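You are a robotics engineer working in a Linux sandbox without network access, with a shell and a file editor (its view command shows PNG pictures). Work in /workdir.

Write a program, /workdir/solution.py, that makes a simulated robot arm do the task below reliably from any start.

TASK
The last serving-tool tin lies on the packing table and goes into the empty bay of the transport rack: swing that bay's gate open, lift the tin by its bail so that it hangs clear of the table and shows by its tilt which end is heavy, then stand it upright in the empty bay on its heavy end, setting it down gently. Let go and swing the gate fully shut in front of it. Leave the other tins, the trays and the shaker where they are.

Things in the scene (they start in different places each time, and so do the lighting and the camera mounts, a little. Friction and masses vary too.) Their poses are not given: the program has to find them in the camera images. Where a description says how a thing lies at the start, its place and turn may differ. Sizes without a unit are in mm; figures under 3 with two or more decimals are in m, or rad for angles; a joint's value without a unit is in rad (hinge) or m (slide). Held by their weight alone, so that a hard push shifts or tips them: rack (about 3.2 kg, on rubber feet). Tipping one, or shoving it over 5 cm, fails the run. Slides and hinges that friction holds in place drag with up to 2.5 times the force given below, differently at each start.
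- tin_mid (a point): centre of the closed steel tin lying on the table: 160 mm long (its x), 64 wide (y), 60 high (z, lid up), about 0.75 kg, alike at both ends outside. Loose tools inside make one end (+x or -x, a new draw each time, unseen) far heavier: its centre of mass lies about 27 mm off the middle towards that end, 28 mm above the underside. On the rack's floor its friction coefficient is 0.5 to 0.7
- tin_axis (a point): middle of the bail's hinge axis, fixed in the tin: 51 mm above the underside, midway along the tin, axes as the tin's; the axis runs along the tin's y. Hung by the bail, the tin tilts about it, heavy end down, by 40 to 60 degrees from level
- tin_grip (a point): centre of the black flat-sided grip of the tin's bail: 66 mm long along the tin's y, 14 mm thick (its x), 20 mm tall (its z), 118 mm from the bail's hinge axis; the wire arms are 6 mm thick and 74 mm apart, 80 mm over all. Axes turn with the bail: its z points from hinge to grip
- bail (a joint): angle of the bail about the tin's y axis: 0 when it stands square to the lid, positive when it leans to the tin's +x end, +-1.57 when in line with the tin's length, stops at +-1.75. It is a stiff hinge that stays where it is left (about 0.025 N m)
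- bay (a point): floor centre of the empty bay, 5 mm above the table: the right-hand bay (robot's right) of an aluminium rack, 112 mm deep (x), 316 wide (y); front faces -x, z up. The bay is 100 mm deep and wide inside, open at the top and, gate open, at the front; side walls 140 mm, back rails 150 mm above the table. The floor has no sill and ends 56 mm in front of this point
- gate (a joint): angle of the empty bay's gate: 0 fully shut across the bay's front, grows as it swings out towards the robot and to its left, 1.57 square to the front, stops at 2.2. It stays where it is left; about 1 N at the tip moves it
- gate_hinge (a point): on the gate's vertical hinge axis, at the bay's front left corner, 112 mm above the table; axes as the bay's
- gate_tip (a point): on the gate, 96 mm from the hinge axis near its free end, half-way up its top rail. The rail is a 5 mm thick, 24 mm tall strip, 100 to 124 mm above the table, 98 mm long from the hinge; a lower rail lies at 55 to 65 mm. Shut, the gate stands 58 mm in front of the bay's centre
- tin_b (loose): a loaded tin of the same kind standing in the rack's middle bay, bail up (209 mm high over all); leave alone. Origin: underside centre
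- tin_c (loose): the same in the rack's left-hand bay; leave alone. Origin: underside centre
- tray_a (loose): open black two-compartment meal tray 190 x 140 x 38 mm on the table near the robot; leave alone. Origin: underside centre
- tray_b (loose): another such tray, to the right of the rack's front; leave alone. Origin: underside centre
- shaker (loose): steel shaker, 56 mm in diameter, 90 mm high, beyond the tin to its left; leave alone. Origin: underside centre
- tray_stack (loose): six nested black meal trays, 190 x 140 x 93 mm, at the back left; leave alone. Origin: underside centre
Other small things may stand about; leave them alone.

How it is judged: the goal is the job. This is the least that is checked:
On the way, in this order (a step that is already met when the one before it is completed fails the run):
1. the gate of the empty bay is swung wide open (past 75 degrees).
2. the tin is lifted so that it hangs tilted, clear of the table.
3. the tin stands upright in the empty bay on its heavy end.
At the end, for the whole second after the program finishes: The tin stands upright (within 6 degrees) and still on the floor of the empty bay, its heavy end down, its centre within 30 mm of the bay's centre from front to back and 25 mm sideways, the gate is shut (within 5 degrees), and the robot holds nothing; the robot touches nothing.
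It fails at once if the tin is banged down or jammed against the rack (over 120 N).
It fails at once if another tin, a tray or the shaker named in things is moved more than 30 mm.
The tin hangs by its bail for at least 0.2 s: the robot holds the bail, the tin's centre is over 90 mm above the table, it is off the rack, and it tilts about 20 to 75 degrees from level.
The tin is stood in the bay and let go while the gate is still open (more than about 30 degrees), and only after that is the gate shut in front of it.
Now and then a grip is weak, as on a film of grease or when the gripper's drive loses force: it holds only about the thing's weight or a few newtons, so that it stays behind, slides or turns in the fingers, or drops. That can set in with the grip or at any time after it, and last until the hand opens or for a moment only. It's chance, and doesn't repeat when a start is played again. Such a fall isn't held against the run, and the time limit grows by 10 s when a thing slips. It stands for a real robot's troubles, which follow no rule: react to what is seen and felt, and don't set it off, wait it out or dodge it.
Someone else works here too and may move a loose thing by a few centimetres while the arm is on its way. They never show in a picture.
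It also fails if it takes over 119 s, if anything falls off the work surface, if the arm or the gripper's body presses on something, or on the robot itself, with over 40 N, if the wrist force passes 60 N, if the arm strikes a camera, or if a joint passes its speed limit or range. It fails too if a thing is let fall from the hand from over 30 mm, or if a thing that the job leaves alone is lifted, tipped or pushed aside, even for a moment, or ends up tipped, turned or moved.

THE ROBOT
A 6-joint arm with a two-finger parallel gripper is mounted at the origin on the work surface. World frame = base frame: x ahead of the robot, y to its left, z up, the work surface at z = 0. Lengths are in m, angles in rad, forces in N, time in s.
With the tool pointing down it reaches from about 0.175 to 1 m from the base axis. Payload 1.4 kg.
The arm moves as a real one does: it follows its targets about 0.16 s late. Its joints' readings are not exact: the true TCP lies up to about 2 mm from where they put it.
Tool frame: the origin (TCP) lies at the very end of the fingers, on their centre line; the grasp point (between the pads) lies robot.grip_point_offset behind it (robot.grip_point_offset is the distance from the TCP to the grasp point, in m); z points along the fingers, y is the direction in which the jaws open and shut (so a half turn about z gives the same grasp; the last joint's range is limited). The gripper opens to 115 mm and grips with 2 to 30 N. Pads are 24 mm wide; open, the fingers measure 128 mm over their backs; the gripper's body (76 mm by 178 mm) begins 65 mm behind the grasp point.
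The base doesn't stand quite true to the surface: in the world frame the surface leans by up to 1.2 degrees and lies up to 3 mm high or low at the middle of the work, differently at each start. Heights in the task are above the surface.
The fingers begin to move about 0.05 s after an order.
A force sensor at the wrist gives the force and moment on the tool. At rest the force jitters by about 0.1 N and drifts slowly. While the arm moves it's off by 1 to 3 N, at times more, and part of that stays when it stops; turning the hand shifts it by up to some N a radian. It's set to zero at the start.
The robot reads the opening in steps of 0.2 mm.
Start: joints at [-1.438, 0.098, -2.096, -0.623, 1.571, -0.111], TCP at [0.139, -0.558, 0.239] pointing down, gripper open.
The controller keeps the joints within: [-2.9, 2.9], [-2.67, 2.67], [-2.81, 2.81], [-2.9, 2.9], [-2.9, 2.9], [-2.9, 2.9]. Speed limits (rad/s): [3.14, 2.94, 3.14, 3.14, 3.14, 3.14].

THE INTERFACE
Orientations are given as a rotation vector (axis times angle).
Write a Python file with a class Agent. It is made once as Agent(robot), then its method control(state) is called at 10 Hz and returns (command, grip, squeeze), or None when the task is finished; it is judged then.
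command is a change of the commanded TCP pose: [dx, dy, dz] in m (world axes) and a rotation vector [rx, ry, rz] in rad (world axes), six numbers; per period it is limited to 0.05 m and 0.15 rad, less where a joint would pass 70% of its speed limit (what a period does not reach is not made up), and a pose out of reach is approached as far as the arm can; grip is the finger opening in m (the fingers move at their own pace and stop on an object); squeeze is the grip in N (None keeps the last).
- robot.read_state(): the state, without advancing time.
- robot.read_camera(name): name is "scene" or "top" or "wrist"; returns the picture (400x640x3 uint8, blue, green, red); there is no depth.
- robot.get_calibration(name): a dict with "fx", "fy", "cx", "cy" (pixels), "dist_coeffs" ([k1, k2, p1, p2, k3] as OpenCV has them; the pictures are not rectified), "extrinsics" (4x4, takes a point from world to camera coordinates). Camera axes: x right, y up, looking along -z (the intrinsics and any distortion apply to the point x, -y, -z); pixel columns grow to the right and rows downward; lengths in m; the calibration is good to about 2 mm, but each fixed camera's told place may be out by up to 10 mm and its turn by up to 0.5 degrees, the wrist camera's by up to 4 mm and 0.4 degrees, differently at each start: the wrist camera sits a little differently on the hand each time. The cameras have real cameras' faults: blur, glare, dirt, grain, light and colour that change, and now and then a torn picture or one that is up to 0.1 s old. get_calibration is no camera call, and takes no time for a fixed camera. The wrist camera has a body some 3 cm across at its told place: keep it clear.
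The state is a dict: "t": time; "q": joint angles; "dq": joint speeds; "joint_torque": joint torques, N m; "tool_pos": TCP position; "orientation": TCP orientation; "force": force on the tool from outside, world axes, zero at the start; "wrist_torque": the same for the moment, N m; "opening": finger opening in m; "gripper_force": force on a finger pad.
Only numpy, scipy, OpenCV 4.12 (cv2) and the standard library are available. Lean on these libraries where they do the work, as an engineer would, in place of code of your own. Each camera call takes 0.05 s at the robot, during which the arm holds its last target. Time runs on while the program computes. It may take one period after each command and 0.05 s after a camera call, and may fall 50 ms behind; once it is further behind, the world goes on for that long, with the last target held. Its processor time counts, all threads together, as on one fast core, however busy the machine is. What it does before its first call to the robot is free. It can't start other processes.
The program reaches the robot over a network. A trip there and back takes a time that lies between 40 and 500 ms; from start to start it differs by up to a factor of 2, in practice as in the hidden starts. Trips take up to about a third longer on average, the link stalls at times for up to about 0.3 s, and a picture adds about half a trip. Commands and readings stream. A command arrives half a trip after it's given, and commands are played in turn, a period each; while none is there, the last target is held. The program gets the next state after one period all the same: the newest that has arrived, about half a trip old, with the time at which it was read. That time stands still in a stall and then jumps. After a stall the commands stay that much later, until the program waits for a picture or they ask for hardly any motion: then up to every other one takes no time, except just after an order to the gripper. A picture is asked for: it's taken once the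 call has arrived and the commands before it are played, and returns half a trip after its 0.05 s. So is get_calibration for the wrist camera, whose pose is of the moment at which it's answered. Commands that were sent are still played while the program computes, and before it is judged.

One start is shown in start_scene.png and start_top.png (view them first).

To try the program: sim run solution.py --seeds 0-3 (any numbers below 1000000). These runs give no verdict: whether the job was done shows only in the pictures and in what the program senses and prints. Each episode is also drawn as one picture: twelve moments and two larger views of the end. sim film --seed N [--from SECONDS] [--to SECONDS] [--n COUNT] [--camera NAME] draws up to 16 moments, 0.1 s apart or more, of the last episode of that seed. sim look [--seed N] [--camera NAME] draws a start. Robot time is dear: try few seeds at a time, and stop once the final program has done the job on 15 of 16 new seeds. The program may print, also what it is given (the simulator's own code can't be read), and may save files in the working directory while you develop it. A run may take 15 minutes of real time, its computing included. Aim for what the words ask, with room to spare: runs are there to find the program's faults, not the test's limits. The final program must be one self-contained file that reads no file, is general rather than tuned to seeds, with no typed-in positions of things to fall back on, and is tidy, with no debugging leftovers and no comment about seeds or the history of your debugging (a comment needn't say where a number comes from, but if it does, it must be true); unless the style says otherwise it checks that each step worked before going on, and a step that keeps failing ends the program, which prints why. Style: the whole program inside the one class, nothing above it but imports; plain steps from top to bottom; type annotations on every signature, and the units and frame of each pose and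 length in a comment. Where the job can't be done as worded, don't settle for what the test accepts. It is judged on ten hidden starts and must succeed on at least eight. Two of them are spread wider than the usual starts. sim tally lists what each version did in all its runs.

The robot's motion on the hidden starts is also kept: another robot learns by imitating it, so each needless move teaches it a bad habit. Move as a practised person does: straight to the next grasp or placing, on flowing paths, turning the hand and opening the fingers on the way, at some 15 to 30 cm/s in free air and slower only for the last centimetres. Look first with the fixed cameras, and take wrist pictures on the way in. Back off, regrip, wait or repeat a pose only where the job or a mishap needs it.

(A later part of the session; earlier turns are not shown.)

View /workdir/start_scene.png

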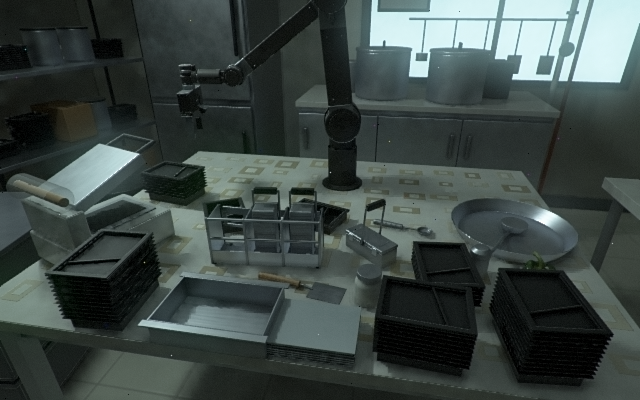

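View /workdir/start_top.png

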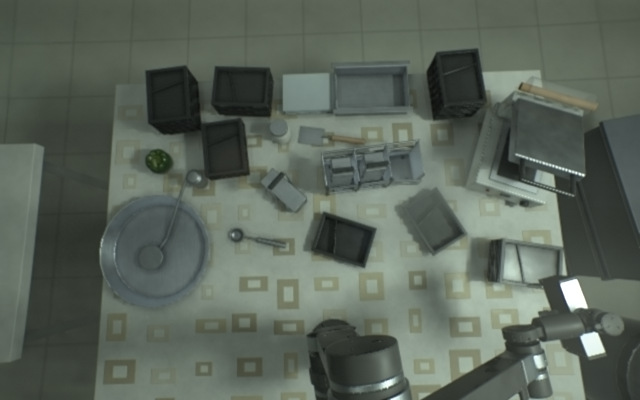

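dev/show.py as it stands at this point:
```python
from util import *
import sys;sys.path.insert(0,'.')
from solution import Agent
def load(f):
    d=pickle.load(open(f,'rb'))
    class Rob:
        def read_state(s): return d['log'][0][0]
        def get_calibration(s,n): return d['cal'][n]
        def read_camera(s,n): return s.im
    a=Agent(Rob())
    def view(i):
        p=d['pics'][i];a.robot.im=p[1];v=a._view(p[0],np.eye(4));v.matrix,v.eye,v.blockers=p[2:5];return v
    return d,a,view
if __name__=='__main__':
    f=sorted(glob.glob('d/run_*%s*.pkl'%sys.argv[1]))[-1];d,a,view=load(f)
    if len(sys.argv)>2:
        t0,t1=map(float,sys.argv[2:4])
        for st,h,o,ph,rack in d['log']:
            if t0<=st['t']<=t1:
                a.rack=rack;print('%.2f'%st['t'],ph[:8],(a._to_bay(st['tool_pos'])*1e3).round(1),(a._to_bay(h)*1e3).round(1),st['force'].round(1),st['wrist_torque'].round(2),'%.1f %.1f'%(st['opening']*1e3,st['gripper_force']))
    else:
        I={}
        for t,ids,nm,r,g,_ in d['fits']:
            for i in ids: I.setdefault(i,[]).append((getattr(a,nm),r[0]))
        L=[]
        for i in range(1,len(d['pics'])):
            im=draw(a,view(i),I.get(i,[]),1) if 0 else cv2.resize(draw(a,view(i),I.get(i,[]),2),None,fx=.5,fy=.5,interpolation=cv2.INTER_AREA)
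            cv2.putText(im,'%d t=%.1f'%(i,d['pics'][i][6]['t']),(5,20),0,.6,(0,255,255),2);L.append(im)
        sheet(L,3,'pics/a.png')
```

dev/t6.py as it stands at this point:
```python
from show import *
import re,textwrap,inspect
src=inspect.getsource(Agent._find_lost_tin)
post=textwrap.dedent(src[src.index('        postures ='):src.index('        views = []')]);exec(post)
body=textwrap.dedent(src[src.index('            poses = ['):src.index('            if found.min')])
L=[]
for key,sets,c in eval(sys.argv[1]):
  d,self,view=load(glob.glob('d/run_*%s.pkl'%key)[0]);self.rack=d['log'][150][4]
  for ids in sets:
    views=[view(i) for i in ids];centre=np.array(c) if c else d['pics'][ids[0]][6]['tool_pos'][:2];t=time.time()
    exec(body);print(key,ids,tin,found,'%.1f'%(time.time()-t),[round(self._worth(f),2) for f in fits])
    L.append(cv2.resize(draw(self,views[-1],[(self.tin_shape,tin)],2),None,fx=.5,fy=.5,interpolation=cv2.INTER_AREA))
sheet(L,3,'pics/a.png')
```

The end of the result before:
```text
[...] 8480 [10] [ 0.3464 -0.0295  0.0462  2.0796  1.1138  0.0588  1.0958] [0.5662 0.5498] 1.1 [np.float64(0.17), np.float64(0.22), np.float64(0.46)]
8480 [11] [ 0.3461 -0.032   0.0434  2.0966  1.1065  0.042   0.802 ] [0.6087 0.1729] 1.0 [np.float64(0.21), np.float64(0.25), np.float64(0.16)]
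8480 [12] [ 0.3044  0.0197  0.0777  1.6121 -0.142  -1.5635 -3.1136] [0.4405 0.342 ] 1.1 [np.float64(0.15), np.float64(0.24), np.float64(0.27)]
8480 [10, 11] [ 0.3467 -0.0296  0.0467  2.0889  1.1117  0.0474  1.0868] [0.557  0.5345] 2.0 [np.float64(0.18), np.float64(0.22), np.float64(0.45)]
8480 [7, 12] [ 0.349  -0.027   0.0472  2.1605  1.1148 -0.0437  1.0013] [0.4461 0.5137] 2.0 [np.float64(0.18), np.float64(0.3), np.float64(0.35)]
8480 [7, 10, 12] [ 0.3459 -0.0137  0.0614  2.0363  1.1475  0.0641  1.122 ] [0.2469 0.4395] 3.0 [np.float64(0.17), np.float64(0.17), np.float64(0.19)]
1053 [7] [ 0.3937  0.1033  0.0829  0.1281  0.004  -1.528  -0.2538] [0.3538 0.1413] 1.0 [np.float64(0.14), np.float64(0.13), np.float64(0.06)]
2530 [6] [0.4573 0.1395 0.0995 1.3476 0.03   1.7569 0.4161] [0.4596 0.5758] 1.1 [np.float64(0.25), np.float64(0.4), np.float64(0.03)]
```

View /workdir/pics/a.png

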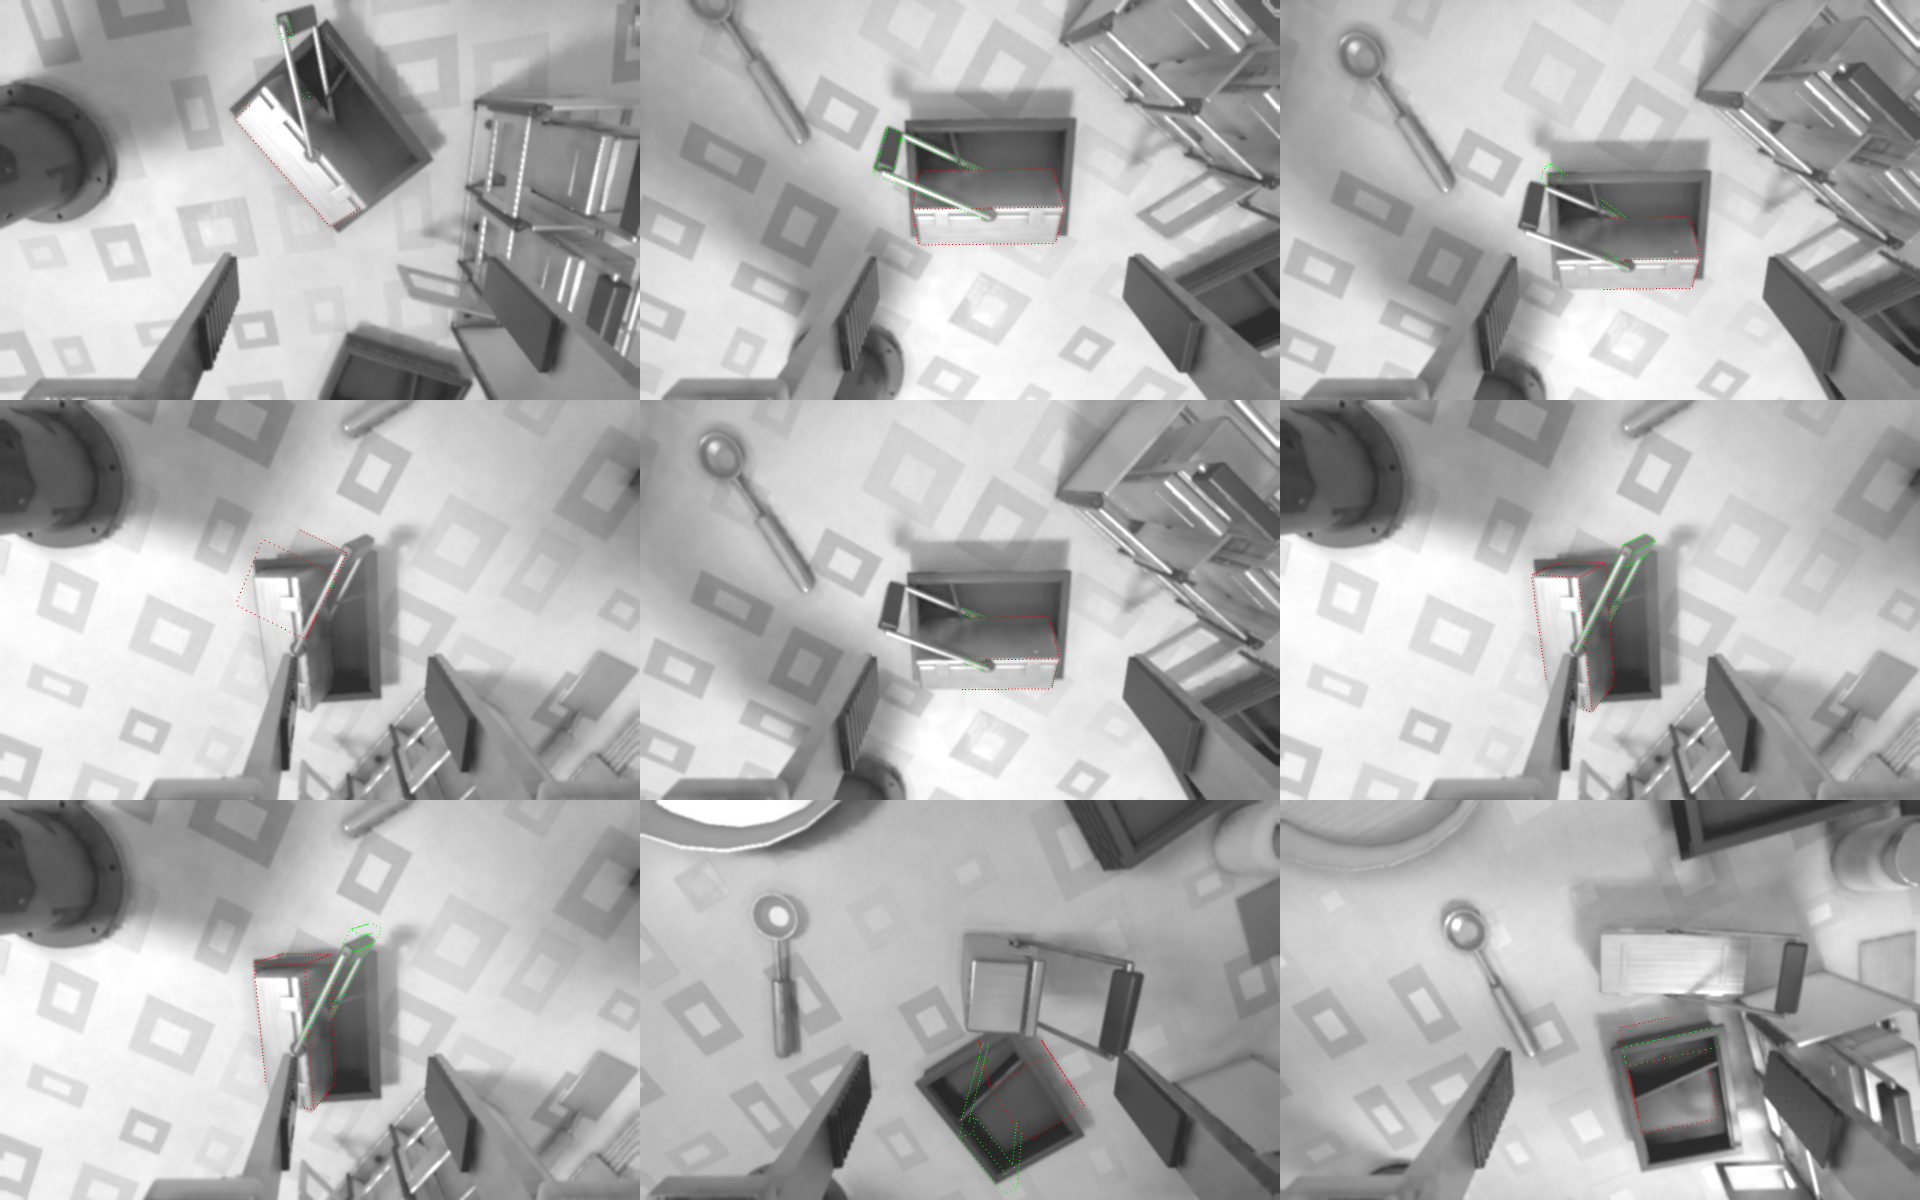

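```bash
cd /workdir; sed -i 's/v.matrix,v.eye,v.blockers=p\[2:5\];return v/v.matrix,v.eye=p[2:4];v.blockers=p[4][:1];return v/' dev/show.py; sed -i 's/\[round(self._worth(f),2) for f in fits\]/np.array([self._worth(f) for f in fits]).round(2)/' dev/t6.py; python3 dev/t6.py "[('8480',[[7],[10],[11],[12],[10,11],[7,12],[7,10,12]],None),('1053',[[7]],None),('2530',[[6]],None)]"
```

View /workdir/pics/a.png

```text
8480 [7] [ 0.3288 -0.0395  0.0245 -0.564   1.4491  2.6934 -2.5154] [0.4777 0.6063] 1.0 [0.22 0.36 0.43]
8480 [10] [ 0.3464 -0.0295  0.0462  2.0796  1.1138  0.0588  1.0958] [0.5662 0.5498] 1.1 [0.17 0.22 0.46]
8480 [11] [ 0.3464 -0.0306  0.0452  2.0853  1.1096  0.0553  1.0995] [0.5364 0.5329] 1.1 [0.17 0.22 0.43]
8480 [12] [ 0.3044  0.0197  0.0777  1.6121 -0.142  -1.5635 -3.1136] [0.4405 0.342 ] 1.1 [0.15 0.24 0.27]
8480 [10, 11] [ 0.3466 -0.0299  0.0462  2.0979  1.1113  0.0353  1.0784] [0.5474 0.5293] 2.0 [0.16 0.2  0.44]
8480 [7, 12] [ 0.3481 -0.0277  0.0481  2.1592  1.1206 -0.0416  1.001 ] [0.3981 0.5496] 2.0 [0.19 0.18 0.34]
8480 [7, 10, 12] [ 0.348  -0.0283  0.0496  2.1515  1.1236 -0.0356  1.0118] [0.4125 0.5277] 3.0 [0.15 0.17 0.34]
1053 [7] [ 0.4198  0.1836  0.0747  1.1362 -0.0086 -1.5985  2.9998] [0.4647 0.4866] 1.1 [0.33 0.33 0.35]
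2530 [6] [ 0.5109  0.1956  0.0488  2.6851  0.0226 -0.0065 -1.0004] [0.6085 0.4936] 1.1 [0.3  0.4  0.46]
```

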